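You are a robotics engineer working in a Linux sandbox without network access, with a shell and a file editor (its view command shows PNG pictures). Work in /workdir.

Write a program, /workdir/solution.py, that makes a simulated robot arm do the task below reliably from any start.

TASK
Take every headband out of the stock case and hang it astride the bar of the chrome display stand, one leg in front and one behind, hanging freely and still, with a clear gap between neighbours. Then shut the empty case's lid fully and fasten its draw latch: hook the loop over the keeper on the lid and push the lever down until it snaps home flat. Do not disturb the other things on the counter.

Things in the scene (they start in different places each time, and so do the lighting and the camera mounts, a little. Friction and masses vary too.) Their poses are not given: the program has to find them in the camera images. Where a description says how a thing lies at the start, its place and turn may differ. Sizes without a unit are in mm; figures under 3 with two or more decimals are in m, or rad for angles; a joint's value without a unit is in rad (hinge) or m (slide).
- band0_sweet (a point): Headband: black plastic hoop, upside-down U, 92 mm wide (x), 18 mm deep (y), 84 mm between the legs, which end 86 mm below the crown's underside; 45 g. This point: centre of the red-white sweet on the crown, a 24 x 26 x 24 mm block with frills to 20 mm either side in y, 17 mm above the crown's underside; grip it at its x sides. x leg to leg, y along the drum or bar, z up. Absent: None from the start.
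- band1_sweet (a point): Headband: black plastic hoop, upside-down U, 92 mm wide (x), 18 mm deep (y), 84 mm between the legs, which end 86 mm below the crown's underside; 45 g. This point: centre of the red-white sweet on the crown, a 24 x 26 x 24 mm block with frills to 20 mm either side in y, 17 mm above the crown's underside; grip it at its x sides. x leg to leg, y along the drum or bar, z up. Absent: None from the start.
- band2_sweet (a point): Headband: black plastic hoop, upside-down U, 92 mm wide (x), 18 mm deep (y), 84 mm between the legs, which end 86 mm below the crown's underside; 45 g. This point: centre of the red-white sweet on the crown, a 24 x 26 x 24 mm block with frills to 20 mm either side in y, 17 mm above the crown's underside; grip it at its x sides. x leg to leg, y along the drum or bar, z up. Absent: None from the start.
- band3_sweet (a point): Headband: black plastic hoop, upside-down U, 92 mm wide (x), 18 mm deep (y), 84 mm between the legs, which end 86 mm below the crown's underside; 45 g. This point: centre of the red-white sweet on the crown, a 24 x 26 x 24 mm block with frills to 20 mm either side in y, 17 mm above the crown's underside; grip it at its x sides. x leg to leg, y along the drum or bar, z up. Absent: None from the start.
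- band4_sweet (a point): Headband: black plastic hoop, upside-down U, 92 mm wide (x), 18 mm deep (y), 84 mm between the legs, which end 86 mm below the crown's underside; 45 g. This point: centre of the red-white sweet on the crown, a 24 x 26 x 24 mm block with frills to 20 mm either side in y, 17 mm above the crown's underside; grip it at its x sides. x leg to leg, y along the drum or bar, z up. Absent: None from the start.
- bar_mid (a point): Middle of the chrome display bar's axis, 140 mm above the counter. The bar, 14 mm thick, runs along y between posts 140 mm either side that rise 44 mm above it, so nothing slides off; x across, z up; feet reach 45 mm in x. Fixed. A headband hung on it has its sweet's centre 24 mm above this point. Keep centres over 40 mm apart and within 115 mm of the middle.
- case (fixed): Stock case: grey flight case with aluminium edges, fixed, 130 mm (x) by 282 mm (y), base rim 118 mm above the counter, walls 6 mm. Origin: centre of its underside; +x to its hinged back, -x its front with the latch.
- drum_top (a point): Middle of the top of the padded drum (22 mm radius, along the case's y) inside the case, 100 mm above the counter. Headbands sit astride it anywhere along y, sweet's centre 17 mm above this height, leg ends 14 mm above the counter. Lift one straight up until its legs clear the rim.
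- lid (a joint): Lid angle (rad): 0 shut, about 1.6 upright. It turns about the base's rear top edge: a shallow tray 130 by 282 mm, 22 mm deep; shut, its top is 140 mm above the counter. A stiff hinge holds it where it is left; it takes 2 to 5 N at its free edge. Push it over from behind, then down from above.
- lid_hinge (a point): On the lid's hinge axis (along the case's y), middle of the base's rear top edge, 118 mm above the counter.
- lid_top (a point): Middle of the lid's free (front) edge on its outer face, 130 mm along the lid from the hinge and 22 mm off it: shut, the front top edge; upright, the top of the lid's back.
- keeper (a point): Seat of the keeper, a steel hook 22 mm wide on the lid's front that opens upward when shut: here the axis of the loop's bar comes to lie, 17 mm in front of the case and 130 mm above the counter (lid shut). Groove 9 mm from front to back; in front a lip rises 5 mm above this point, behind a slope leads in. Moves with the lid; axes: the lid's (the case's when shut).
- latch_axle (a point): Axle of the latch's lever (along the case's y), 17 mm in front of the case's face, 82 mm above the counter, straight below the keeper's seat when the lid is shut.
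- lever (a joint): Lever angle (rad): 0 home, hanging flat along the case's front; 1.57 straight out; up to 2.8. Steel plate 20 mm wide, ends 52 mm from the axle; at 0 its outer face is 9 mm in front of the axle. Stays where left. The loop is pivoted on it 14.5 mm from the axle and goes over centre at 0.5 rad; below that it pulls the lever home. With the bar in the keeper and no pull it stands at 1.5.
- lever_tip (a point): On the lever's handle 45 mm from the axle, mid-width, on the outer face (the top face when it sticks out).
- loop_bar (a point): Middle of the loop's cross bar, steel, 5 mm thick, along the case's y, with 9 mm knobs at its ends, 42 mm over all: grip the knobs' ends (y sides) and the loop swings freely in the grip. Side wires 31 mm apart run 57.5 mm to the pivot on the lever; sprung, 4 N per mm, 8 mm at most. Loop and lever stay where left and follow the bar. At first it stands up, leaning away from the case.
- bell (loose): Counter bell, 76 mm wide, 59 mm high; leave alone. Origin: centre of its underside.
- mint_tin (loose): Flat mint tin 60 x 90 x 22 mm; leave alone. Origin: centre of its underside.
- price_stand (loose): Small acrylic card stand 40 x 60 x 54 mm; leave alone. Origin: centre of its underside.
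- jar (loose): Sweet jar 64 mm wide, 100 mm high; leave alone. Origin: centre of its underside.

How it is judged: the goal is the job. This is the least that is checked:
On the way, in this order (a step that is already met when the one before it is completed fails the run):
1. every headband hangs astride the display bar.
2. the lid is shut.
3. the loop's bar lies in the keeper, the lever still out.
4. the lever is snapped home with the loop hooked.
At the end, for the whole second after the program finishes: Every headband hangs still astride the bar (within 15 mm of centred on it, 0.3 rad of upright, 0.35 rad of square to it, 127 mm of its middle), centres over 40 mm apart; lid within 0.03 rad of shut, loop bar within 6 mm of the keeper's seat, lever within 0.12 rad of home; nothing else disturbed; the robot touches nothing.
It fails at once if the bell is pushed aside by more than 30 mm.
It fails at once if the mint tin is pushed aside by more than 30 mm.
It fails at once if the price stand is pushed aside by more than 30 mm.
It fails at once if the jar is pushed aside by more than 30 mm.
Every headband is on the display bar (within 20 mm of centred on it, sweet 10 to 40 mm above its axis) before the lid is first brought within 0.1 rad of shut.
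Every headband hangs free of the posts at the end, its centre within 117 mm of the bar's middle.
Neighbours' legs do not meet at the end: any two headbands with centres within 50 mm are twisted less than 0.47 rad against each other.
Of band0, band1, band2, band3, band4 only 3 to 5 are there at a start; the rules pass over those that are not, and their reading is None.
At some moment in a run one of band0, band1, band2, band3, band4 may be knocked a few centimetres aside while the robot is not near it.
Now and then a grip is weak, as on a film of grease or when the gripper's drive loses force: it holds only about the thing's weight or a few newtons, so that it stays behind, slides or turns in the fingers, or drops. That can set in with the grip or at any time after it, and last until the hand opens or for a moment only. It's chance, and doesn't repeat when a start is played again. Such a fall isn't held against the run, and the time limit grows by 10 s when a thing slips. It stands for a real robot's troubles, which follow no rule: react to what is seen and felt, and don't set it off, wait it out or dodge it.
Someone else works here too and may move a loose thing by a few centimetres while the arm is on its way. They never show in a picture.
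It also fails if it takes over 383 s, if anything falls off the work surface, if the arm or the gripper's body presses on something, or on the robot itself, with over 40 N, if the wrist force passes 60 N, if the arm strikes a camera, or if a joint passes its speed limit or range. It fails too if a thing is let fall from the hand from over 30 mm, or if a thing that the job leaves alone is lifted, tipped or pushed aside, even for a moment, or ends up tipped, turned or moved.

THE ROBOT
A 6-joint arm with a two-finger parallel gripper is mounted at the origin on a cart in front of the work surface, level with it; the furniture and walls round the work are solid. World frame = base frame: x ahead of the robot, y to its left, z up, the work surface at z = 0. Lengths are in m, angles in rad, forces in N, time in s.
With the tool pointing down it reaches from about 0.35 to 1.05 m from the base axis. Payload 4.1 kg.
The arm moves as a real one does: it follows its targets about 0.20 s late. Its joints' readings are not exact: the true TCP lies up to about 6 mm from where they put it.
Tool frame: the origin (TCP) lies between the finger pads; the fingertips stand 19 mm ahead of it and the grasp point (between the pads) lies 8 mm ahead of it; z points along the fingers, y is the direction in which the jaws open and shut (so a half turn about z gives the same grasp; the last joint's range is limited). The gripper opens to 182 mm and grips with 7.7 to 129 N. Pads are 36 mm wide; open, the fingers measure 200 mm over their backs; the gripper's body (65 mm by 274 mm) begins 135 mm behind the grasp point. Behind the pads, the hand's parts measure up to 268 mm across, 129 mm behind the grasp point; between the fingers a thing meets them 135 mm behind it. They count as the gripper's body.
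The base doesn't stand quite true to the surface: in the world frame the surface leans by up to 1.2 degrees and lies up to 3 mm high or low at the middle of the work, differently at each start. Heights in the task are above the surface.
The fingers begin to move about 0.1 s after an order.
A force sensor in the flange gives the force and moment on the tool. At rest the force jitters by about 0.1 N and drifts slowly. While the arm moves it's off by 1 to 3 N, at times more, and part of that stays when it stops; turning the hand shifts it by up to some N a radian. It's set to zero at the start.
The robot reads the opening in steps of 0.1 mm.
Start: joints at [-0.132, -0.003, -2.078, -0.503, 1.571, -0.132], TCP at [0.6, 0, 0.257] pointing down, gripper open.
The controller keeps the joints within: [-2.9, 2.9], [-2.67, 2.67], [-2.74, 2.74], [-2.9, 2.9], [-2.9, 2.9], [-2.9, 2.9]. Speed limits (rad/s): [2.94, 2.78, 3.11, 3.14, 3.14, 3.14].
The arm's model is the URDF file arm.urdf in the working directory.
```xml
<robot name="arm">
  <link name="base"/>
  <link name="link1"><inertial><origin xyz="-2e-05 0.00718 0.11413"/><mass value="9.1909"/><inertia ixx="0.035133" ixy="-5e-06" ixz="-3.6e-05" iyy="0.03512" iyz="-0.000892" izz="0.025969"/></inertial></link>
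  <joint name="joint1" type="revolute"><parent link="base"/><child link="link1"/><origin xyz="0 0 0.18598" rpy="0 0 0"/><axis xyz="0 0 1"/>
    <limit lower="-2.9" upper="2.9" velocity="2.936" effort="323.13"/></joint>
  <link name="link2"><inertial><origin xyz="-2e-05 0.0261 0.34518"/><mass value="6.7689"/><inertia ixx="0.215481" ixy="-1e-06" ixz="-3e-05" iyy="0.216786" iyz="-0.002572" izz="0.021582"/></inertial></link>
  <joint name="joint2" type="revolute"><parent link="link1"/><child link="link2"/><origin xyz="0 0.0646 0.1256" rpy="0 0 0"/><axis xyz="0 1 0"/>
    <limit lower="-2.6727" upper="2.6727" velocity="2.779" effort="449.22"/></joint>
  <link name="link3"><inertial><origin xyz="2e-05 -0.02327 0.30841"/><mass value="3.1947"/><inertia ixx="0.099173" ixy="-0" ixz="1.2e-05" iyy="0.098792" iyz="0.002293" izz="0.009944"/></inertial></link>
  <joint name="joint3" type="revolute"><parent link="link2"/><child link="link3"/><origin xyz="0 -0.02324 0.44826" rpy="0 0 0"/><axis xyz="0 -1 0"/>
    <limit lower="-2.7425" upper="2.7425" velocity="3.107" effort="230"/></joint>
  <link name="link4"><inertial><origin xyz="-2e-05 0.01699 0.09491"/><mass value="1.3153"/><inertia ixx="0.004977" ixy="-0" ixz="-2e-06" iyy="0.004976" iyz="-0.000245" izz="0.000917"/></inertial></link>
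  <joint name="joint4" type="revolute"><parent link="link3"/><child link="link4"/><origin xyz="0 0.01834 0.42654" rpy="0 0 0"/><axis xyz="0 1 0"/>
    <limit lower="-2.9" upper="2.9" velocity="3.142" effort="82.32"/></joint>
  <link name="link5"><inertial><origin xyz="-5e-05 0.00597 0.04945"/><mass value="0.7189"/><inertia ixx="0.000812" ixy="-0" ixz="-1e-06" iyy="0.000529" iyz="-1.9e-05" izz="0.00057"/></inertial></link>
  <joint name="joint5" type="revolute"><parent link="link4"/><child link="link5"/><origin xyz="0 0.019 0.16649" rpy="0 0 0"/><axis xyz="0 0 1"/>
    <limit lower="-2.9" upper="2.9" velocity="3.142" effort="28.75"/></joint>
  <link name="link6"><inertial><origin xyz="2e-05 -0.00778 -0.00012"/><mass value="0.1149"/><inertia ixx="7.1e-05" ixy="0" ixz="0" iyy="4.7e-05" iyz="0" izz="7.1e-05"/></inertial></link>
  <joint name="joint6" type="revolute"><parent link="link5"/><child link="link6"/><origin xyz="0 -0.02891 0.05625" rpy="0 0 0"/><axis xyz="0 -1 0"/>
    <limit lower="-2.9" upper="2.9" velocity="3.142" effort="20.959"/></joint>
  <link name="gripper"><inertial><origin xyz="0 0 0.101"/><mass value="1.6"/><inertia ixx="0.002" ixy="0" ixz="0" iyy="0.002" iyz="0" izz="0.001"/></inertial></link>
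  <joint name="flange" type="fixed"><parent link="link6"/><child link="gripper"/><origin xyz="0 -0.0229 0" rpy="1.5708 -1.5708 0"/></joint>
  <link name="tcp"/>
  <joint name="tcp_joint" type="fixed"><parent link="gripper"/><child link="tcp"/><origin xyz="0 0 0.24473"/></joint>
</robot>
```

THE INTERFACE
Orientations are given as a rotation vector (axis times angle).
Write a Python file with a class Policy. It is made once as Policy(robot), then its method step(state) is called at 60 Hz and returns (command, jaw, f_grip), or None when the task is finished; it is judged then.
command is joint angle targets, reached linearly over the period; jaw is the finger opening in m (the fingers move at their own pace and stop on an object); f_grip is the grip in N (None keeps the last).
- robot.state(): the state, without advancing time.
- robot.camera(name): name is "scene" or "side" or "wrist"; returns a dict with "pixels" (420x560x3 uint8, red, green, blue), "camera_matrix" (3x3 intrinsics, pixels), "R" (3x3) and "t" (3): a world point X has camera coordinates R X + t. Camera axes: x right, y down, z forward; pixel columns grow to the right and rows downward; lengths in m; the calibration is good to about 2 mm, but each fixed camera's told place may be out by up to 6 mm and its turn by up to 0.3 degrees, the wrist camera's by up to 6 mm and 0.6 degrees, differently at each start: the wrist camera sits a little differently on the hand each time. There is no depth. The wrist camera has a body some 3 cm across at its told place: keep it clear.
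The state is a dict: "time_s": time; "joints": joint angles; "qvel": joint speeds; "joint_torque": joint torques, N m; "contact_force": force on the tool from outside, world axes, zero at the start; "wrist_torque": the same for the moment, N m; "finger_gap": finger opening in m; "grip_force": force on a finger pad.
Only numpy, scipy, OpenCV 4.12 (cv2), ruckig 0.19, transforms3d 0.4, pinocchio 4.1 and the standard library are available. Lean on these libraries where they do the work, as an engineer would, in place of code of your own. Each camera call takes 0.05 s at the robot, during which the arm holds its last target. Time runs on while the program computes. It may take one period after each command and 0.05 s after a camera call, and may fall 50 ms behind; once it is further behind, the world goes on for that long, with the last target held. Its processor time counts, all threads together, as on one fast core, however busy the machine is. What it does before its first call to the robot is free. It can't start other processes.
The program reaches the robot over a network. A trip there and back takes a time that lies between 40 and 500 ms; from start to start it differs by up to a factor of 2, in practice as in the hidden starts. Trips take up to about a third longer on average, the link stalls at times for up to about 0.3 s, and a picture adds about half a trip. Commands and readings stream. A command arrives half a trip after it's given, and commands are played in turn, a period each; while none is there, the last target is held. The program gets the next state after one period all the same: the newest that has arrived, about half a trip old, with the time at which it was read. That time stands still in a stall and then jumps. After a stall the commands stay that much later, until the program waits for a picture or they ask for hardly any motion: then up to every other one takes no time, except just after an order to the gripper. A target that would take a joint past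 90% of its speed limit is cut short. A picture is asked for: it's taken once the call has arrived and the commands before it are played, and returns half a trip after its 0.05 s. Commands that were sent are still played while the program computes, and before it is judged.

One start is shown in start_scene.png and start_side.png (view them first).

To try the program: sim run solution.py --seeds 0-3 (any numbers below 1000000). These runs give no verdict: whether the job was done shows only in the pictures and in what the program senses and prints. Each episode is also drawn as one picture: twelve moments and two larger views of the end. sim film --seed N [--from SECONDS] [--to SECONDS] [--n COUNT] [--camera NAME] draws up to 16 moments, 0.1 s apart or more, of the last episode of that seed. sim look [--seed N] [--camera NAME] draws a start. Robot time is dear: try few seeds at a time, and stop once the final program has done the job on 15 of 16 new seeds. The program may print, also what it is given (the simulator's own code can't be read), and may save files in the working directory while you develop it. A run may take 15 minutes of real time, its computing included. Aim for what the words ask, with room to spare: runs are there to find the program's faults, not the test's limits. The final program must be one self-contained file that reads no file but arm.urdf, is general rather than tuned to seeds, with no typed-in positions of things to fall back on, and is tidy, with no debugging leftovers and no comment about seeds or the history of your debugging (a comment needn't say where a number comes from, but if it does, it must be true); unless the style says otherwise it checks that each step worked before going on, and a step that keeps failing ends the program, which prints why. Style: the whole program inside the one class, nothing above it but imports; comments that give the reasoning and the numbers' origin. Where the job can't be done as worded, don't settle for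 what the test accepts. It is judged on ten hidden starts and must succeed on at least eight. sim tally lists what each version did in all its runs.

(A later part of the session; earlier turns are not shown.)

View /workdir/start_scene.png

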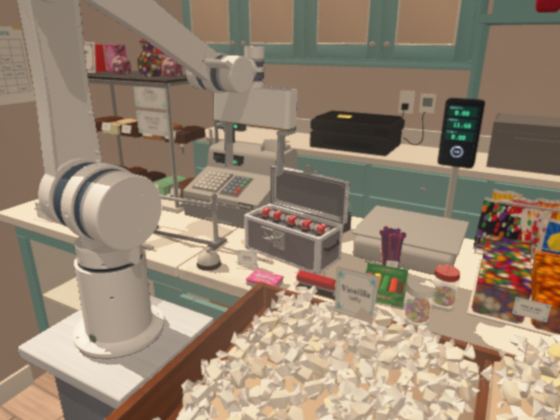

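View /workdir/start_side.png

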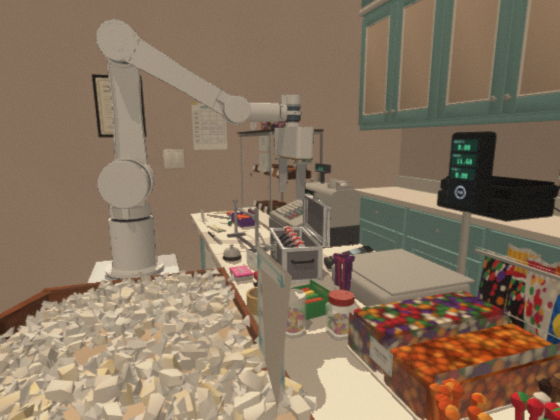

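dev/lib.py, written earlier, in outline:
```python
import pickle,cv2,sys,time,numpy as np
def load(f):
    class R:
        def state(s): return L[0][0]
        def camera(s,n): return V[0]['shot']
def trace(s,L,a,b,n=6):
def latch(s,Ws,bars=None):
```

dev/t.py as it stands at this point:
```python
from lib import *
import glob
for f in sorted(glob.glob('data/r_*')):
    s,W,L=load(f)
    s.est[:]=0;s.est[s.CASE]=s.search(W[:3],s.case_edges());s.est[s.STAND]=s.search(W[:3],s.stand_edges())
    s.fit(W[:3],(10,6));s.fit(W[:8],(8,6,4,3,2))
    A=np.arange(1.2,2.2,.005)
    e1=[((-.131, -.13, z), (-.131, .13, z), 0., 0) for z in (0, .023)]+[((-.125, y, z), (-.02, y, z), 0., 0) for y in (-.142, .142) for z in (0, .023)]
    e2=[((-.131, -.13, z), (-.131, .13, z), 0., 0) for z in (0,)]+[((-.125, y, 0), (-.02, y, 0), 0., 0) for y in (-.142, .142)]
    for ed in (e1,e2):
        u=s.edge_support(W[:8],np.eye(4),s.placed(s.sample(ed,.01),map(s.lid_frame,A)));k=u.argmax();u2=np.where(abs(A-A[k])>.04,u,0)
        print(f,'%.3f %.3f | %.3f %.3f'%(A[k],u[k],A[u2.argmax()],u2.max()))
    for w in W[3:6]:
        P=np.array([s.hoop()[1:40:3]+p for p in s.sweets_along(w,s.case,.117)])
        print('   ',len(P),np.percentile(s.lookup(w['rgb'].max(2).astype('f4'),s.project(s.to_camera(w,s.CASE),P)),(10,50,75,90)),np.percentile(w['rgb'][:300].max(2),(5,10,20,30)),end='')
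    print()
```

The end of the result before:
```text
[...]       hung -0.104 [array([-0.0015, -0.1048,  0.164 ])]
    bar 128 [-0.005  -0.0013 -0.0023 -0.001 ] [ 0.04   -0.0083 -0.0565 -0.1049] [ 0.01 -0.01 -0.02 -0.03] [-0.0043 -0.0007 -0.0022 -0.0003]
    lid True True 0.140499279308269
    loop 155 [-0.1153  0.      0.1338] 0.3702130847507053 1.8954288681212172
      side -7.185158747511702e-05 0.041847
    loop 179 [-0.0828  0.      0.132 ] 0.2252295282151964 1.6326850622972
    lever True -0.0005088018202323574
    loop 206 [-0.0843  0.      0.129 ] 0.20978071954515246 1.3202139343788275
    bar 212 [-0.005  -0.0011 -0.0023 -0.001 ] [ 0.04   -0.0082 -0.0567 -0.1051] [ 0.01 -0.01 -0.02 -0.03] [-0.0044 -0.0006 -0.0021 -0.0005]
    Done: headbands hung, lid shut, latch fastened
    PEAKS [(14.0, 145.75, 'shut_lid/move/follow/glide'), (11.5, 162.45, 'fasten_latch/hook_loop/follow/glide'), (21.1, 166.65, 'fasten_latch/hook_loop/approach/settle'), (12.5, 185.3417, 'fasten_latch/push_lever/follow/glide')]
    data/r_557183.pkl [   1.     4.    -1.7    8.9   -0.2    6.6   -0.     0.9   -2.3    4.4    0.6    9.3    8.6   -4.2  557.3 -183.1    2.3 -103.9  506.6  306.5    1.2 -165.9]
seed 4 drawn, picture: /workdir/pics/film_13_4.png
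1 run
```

```bash
cd /workdir; cat > dev/t.py <<'E'
from lib import *
s,W,L=load('data/r_557183.pkl')
trace(s,L,159,168.5,15)
trace(s,L,183.5,189,20)
Ws=[w for w in W if w['who']=='find_loop']
bars=[s.locate_loop(Ws[i:i+4],0. if i==8 else None) for i in range(0,12,4)]
mont(latch(s,Ws,bars),4)
s,W,L=load('data/r_541180.pkl')
trace(s,L,186,196,20)
E
python3 dev/t.py
```

View /workdir/data/m.png

```text
159.00 [-123.3    0.   153.1] [-123.1    0.5  167.3] [0.  0.5 0.9] 60.1 0.0 fasten_latch/hook_loop/approach/move/follow/glide
159.23 [-123.3    0.   145.8] [-123.     0.5  160.4] [0.  0.6 0.2] 60.1 0.0 fasten_latch/hook_loop/approach/move/follow/glide
159.49 [-123.3    0.   143.8] [-123.     0.6  152.8] [-0.   0.6  0.6] 60.1 0.0 fasten_latch/hook_loop/approach/move/follow/glide
159.73 [-123.3    0.   143.8] [-123.2    0.7  145.8] [0.2 0.4 0.2] 60.1 0.0 fasten_latch/hook_loop/approach/move/follow/glide
160.00 [-123.3    0.   143.8] [-123.     0.7  143.9] [0.4 0.3 0.6] 60.1 0.0 fasten_latch/hook_loop/approach/move/follow/glide
160.24 [-123.3    0.   143.8] [-122.9    0.6  144. ] [0.1 0.3 0.5] 60.1 0.0 fasten_latch/hook_loop/wait
160.48 [-123.3    0.   143.8] [-123.1    0.4  143.9] [0.5 0.1 0.5] 60.1 0.0 fasten_latch/hook_loop/close
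160.72 [-123.3    0.   143.8] [-123.2    0.2  143.9] [-0.   0.2  0.4] 46.4 0.0 fasten_latch/hook_loop/close
160.98 [-123.3    0.   143.8] [-123.2    0.2  143.9] [-0.2 -1.6  0.6] 41.8 12.0 fasten_latch/hook_loop/close
161.19 [-123.3    0.   143.8] [-123.3    0.1  143.5] [-0.1 -0.6  1.6] 41.8 12.0 fasten_latch/hook_loop/wait
161.47 [-123.1   -0.1  143.8] [-123.3    0.1  143.5] [-0.6 -1.1  1.2] 41.8 12.0 fasten_latch/hook_loop/follow/glide
161.72 [-120.3   -0.1  145.2] [-123.3    0.1  143.5] [-0.4 -1.3  1.5] 41.8 12.0 fasten_latch/hook_loop/follow/glide
161.95 [-115.7   -0.1  147.2] [-123.4    0.1  143.5] [-0.5 -0.9  1.6] 41.8 12.0 fasten_latch/hook_loop/follow/glide
162.24 [-111.5   -0.1  148.6] [-122.4   -0.2  142.9] [-1.1  3.7  0.3] 41.8 12.0 fasten_latch/hook_loop/follow/glide
162.47 [-110.7   -0.1  148.8] [-118.    -1.7  145.1] [-0.8 10.8 -0.9] 41.8 12.0 fasten_latch/hook_loop/follow/glide
162.74 [-109.    -0.1  149.4] [-114.1   -1.7  146.4] [-0.9  8.6 -1.6] 41.8 12.0 fasten_latch/hook_loop/follow/glide
162.99 [-104.3   -0.1  150.8] [-113.3   -1.7  146.6] [-1.2  8.  -1.5] 41.8 12.0 fasten_latch/hook_loop/follow/glide
163.24 [-99.4  -0.1 151.8] [-110.9   -1.8  147.4] [-1.2  8.3 -1.3] 41.8 12.0 fasten_latch/hook_loop/follow/glide
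163.50 [-94.4  -0.1 152.3] [-106.6   -1.8  148.6] [-1.8  8.2 -1.6] 41.8 12.0 fasten_latch/hook_loop/follow/glide
163.74 [-90.4  -0.1 152.5] [-101.8   -1.8  149.5] [-1.3  8.6 -1.8] 41.8 12.0 fasten_latch/hook_loop/follow/glide
163.98 [-90.   -0.1 152.3] [-97.   -1.9 150. ] [-2.   8.6 -1.3] 41.8 12.0 fasten_latch/hook_loop/take_up/move/follow/glide
164.19 [-90.   -0.1 150. ] [-93.7  -1.9 150.1] [-2.   8.6 -1.5] 41.8 12.0 fasten_latch/hook_loop/take_up/move/follow/glide
164.48 [-90.   -0.1 150. ] [-93.2  -1.8 149.1] [-1.4  6.   1.9] 41.8 12.0 fasten_latch/hook_loop/take_up/settle/wait
164.72 [-90.   -0.1 150. ] [-93.   -1.4 148. ] [-0.9 -0.2  1.2] 41.8 12.0 fasten_latch/hook_loop/take_up/settle/wait
164.97 [-90.   -0.1 150. ] [-91.1  -0.6 149.2] [-1.2 -3.7 -3.1] 41.8 12.0 fasten_latch/hook_loop/take_up/settle
165.24 [-90.   -0.1 149.8] [-90.4  -0.4 149.7] [-1.7 -3.9 -3.1] 41.8 12.0 fasten_latch/hook_loop/approach/move/follow/glide
165.49 [-90.   -0.1 148.4] [-90.3  -0.4 149.8] [-1.8 -3.7 -3.1] 41.8 12.0 fasten_latch/hook_loop/approach/move/follow/glide
165.74 [-90.   -0.1 146.9] [-89.8  -0.4 150. ] [-2.1 -0.9 -2.8] 41.8 12.0 fasten_latch/hook_loop/approach/move/follow/glide
165.97 [-90.   -0.1 145.4] [-89.   -0.6 149.2] [-2.   2.3  0.2] 41.8 12.0 fasten_latch/hook_loop/approach/move/follow/glide
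166.24 [-90.   -0.1 144. ] [-87.9  -0.7 148.6] [-1.6  3.4  0.8] 41.8 12.0 fasten_latch/hook_loop/approach/move/follow/glide
166.48 [-90.   -0.1 142.5] [-87.1  -0.8 147.9] [-0.2  4.2  2.1] 41.8 12.0 fasten_latch/hook_loop/approach/move/follow/glide
166.72 [-87.6  -0.6 149. ] [-88.6  -0.4 145.4] [-7.7 -2.9  6.1] 41.8 12.0 fasten_latch/hook_loop/approach/settle
166.96 [-87.6  -0.6 149. ] [-88.7  -0.3 143.9] [-2.  -3.4  1. ] 41.8 12.0 fasten_latch/hook_loop/approach/settle
167.21 [-87.6  -0.6 149. ] [-89.7   0.1 145. ] [ 0.6 -5.9 -1.6] 41.8 12.0 fasten_latch/hook_loop/approach/settle
167.43 [-87.6  -0.6 149. ] [-89.9   0.2 145.2] [ 0.6 -6.4 -2. ] 41.8 12.0 fasten_latch/hook_loop/approach/settle
167.72 [-87.6  -0.6 149. ] [-90.    0.2 145.2] [ 0.6 -6.6 -1.7] 41.8 12.0 fasten_latch/hook_loop/approach/settle
167.98 [-87.6  -0.6 149. ] [-90.    0.2 145.1] [ 0.5 -6.6 -1.8] 41.8 12.0 fasten_latch/hook_loop/open_to
168.23 [-87.6  -0.6 149. ] [-89.9   0.4 145.1] [-0.5  2.3 -0.9] 43.6 0.0 fasten_latch/hook_loop/open_to
168.43 [-87.7  -0.6 149.4] [-90.2   0.5 145.7] [-0.2  0.3 -0.3] 59.6 0.0 fasten_latch/hook_loop/take_up/move/follow/glide
183.51 [-131.     0.   128.5] [-130.7    0.7  134.9] [ 4.7 -0.9  0.1] 0.4 0.0 fasten_latch/push_lever/move/follow/glide
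183.82 [-131.     0.   120.2] [-130.6    0.6  132.9] [ 5.2 -0.5  0.4] 0.4 0.0 fasten_latch/push_lever/move/follow/glide
184.21 [-131.     0.   112.1] [-130.8    0.8  123.5] [ 4.8 -0.8  0.2] 0.4 0.0 fasten_latch/push_lever/move/follow/glide
184.49 [-131.    0.  110.] [-131.4    1.   116.1] [-5.  -2.3  3.4] 0.4 4.8 fasten_latch/push_lever/follow/glide
184.86 [-131.5    0.   107.2] [-133.     1.2  108.4] [-9.2 -5.   3. ] 0.4 6.6 fasten_latch/push_lever/follow/glide
185.19 [-132.     0.   102.1] [-133.2    1.3  106.9] [-10.3  -5.3   3. ] 0.4 7.1 fasten_latch/push_lever/follow/glide
185.53 [-131.8    0.    97. ] [-133.6    1.4  102.6] [-8.8 -5.3  1.9] 0.4 6.8 fasten_latch/push_lever/follow/glide
185.87 [-131.     0.    91.9] [-131.3    0.6   99.3] [2.7 0.1 1.5] 0.4 0.8 fasten_latch/push_lever/follow/glide
186.17 [-129.5    0.    87. ] [-131.1    0.6   94.6] [4.8 0.3 3.3] 0.4 0.9 fasten_latch/push_lever/follow/glide
186.47 [-127.7    0.    82.2] [-130.5    0.3   89.9] [ 5.4 -0.2  2.5] 0.4 1.0 fasten_latch/push_lever/follow/glide
186.84 [-125.3    0.    77.6] [-129.2    0.2   85.6] [ 2.6 -0.7  1.6] 0.4 1.2 fasten_latch/push_lever/follow/glide
187.18 [-122.4    0.    73.4] [-127.2    0.    80.8] [3.5 1.6 2.4] 0.4 1.1 fasten_latch/push_lever/follow/glide
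187.51 [-119.     0.    69.7] [-124.7    0.    76.4] [3.3 1.3 1.2] 0.4 0.9 fasten_latch/push_lever/follow/glide
187.82 [-115.1    0.    66.4] [-121.8   -0.    72.6] [2.5 0.9 1. ] 0.4 0.7 fasten_latch/push_lever/follow/glide
188.18 [-110.9    0.    63.7] [-118.    -0.1   68.8] [ 3.2 -0.2  0.5] 0.4 0.4 fasten_latch/push_lever/follow/glide
188.52 [-106.3    0.    61.6] [-113.9   -0.2   65.7] [ 4.3 -0.1  0.7] 0.4 0.1 fasten_latch/push_lever/follow/glide
188.87 [-103.9    0.    60.8] [-110.1   -0.3   62.6] [ 3.7 -0.2  0.2] 0.4 0.0 fasten_latch/push_lever/follow/glide
loop 189 [-0.1  0.   0.1] 0.3702130847507053 1.8954288681212172
loop 189 [-0.1  0.   0.1] 0.2252295282151964 1.6326850622972
loop 189 [-0.1  0.   0.1] 0.20978071954515246 1.3202139343788275
186.01 [-129.5   -0.   138.8] [-129.5    0.3  146.8] [0.7 0.7 1.1] 60.1 0.0 fasten_latch/hook_loop/approach/move/follow/glide
186.36 [-129.5   -0.   138.8] [-129.8    0.2  138.9] [0.8 0.6 0.4] 60.1 0.0 fasten_latch/hook_loop/approach/move/follow/glide
186.67 [-129.5   -0.   138.8] [-129.4    0.6  139. ] [1.  0.3 0.5] 60.1 0.0 fasten_latch/hook_loop/wait
187.01 [-129.5   -0.   138.8] [-129.4    0.6  138.9] [1.  0.6 0.8] 60.1 0.0 fasten_latch/hook_loop/close
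187.29 [-129.5   -0.   138.8] [-129.4    0.5  138.9] [ 0.4 -4.1  1.4] 41.8 11.4 fasten_latch/hook_loop/close
187.65 [-129.5   -0.   138.8] [-129.6    0.5  138.5] [ 0.2 -4.4  2. ] 41.8 12.0 fasten_latch/hook_loop/wait
188.01 [-129.1   -0.3  139.1] [-129.6    0.5  138.5] [ 0.1 -4.1  1.6] 41.8 12.0 fasten_latch/hook_loop/follow/glide
188.32 [-124.3   -0.3  142.4] [-129.6    0.5  138.5] [ 0.2 -4.2  1.8] 41.8 12.0 fasten_latch/hook_loop/follow/glide
188.68 [-118.5   -0.3  145.7] [-129.5    0.4  138.5] [ 0.1 -2.5  1.7] 41.8 12.0 fasten_latch/hook_loop/follow/glide
189.02 [-112.4   -0.3  148.3] [-122.2   -0.1  143.4] [-0.1  0.7 -1.7] 41.8 12.0 fasten_latch/hook_loop/follow/glide
189.35 [-110.7   -0.3  148.8] [-115.5   -0.5  146.9] [-0.4  3.2 -1.7] 41.8 12.0 fasten_latch/hook_loop/follow/glide
189.68 [-107.2   -0.3  150. ] [-111.    -0.9  148.7] [-0.6  4.5 -1.1] 41.8 12.0 fasten_latch/hook_loop/follow/glide
190.00 [-100.7   -0.3  151.5] [-109.6   -0.9  149.2] [-0.9  5.2 -1.4] 41.8 12.0 fasten_latch/hook_loop/follow/glide
190.36 [-94.   -0.3 152.4] [-103.2   -0.7  151. ] [-0.9  1.6 -2.4] 41.8 12.0 fasten_latch/hook_loop/follow/glide
190.68 [-90.   -0.3 152.5] [-96.8  -0.7 152.1] [-0.8  1.8 -1.5] 41.8 12.0 fasten_latch/hook_loop/follow/glide
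191.01 [-90.   -0.3 150.1] [-91.4  -0.6 152.3] [-0.9  1.4 -1.1] 41.8 12.0 fasten_latch/hook_loop/take_up/move/follow/glide
191.36 [-90.   -0.3 150. ] [-90.9  -0.6 151.1] [-0.1  0.2  2.6] 41.8 12.0 fasten_latch/hook_loop/take_up/settle/wait
191.69 [-90.   -0.3 150. ] [-89.1  -0.7 150.9] [-1.1  1.9 -0.2] 41.8 12.0 fasten_latch/hook_loop/take_up/settle
192.00 [-90.   -0.3 150. ] [-88.7  -0.7 151.2] [-1.3  1.8 -1.9] 41.8 12.0 fasten_latch/hook_loop/take_up/settle
192.36 [-90.   -0.3 150. ] [-88.6  -0.7 151.2] [-0.6  2.  -1.1] 41.8 12.0 fasten_latch/hook_loop/take_up/settle
192.66 [-90.   -0.3 149.7] [-89.4  -0.6 150.5] [0.1 1.5 1.4] 41.8 12.0 fasten_latch/hook_loop/approach/move/follow/glide
193.02 [-90.   -0.3 147.8] [-89.6  -0.6 150.3] [0.5 1.1 2. ] 41.8 12.0 fasten_latch/hook_loop/approach/move/follow/glide
193.36 [-90.   -0.3 145.8] [-89.9  -0.6 148.6] [ 1.  -0.4  2.2] 41.8 12.0 fasten_latch/hook_loop/approach/move/follow/glide
193.68 [-90.   -0.3 143.9] [-90.   -0.5 146.6] [ 0.8 -2.   2. ] 41.8 12.0 fasten_latch/hook_loop/approach/move/follow/glide
193.97 [-90.   -0.3 141.9] [-90.   -0.5 144.9] [ 1.2 -1.4  1.9] 41.8 12.0 fasten_latch/hook_loop/approach/move/follow/glide
194.35 [-90.   -0.3 140.5] [-89.8  -0.5 142.8] [ 1.8 -2.5  3.1] 41.8 12.0 fasten_latch/hook_loop/approach/move/follow/glide
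194.69 [-90.   -0.3 140.5] [-89.6  -0.5 141.2] [ 1.6 -2.2  5.9] 41.8 12.0 fasten_latch/hook_loop/approach/move/follow/glide
194.98 [-90.   -0.3 140.5] [-89.4  -0.5 141.1] [ 1.2 -3.3  6.3] 41.8 12.0 fasten_latch/hook_loop/open_to
195.36 [-90.   -0.3 140.5] [-89.3  -0.5 141.1] [ 0.9 -2.9  6.7] 41.8 12.0 fasten_latch/hook_loop/open_to
195.68 [-90.3  -0.3 142.2] [-90.3   0.6 140. ] [0.8 0.4 0.3] 59.9 0.0 fasten_latch/hook_loop/take_up/move/follow/glide
```

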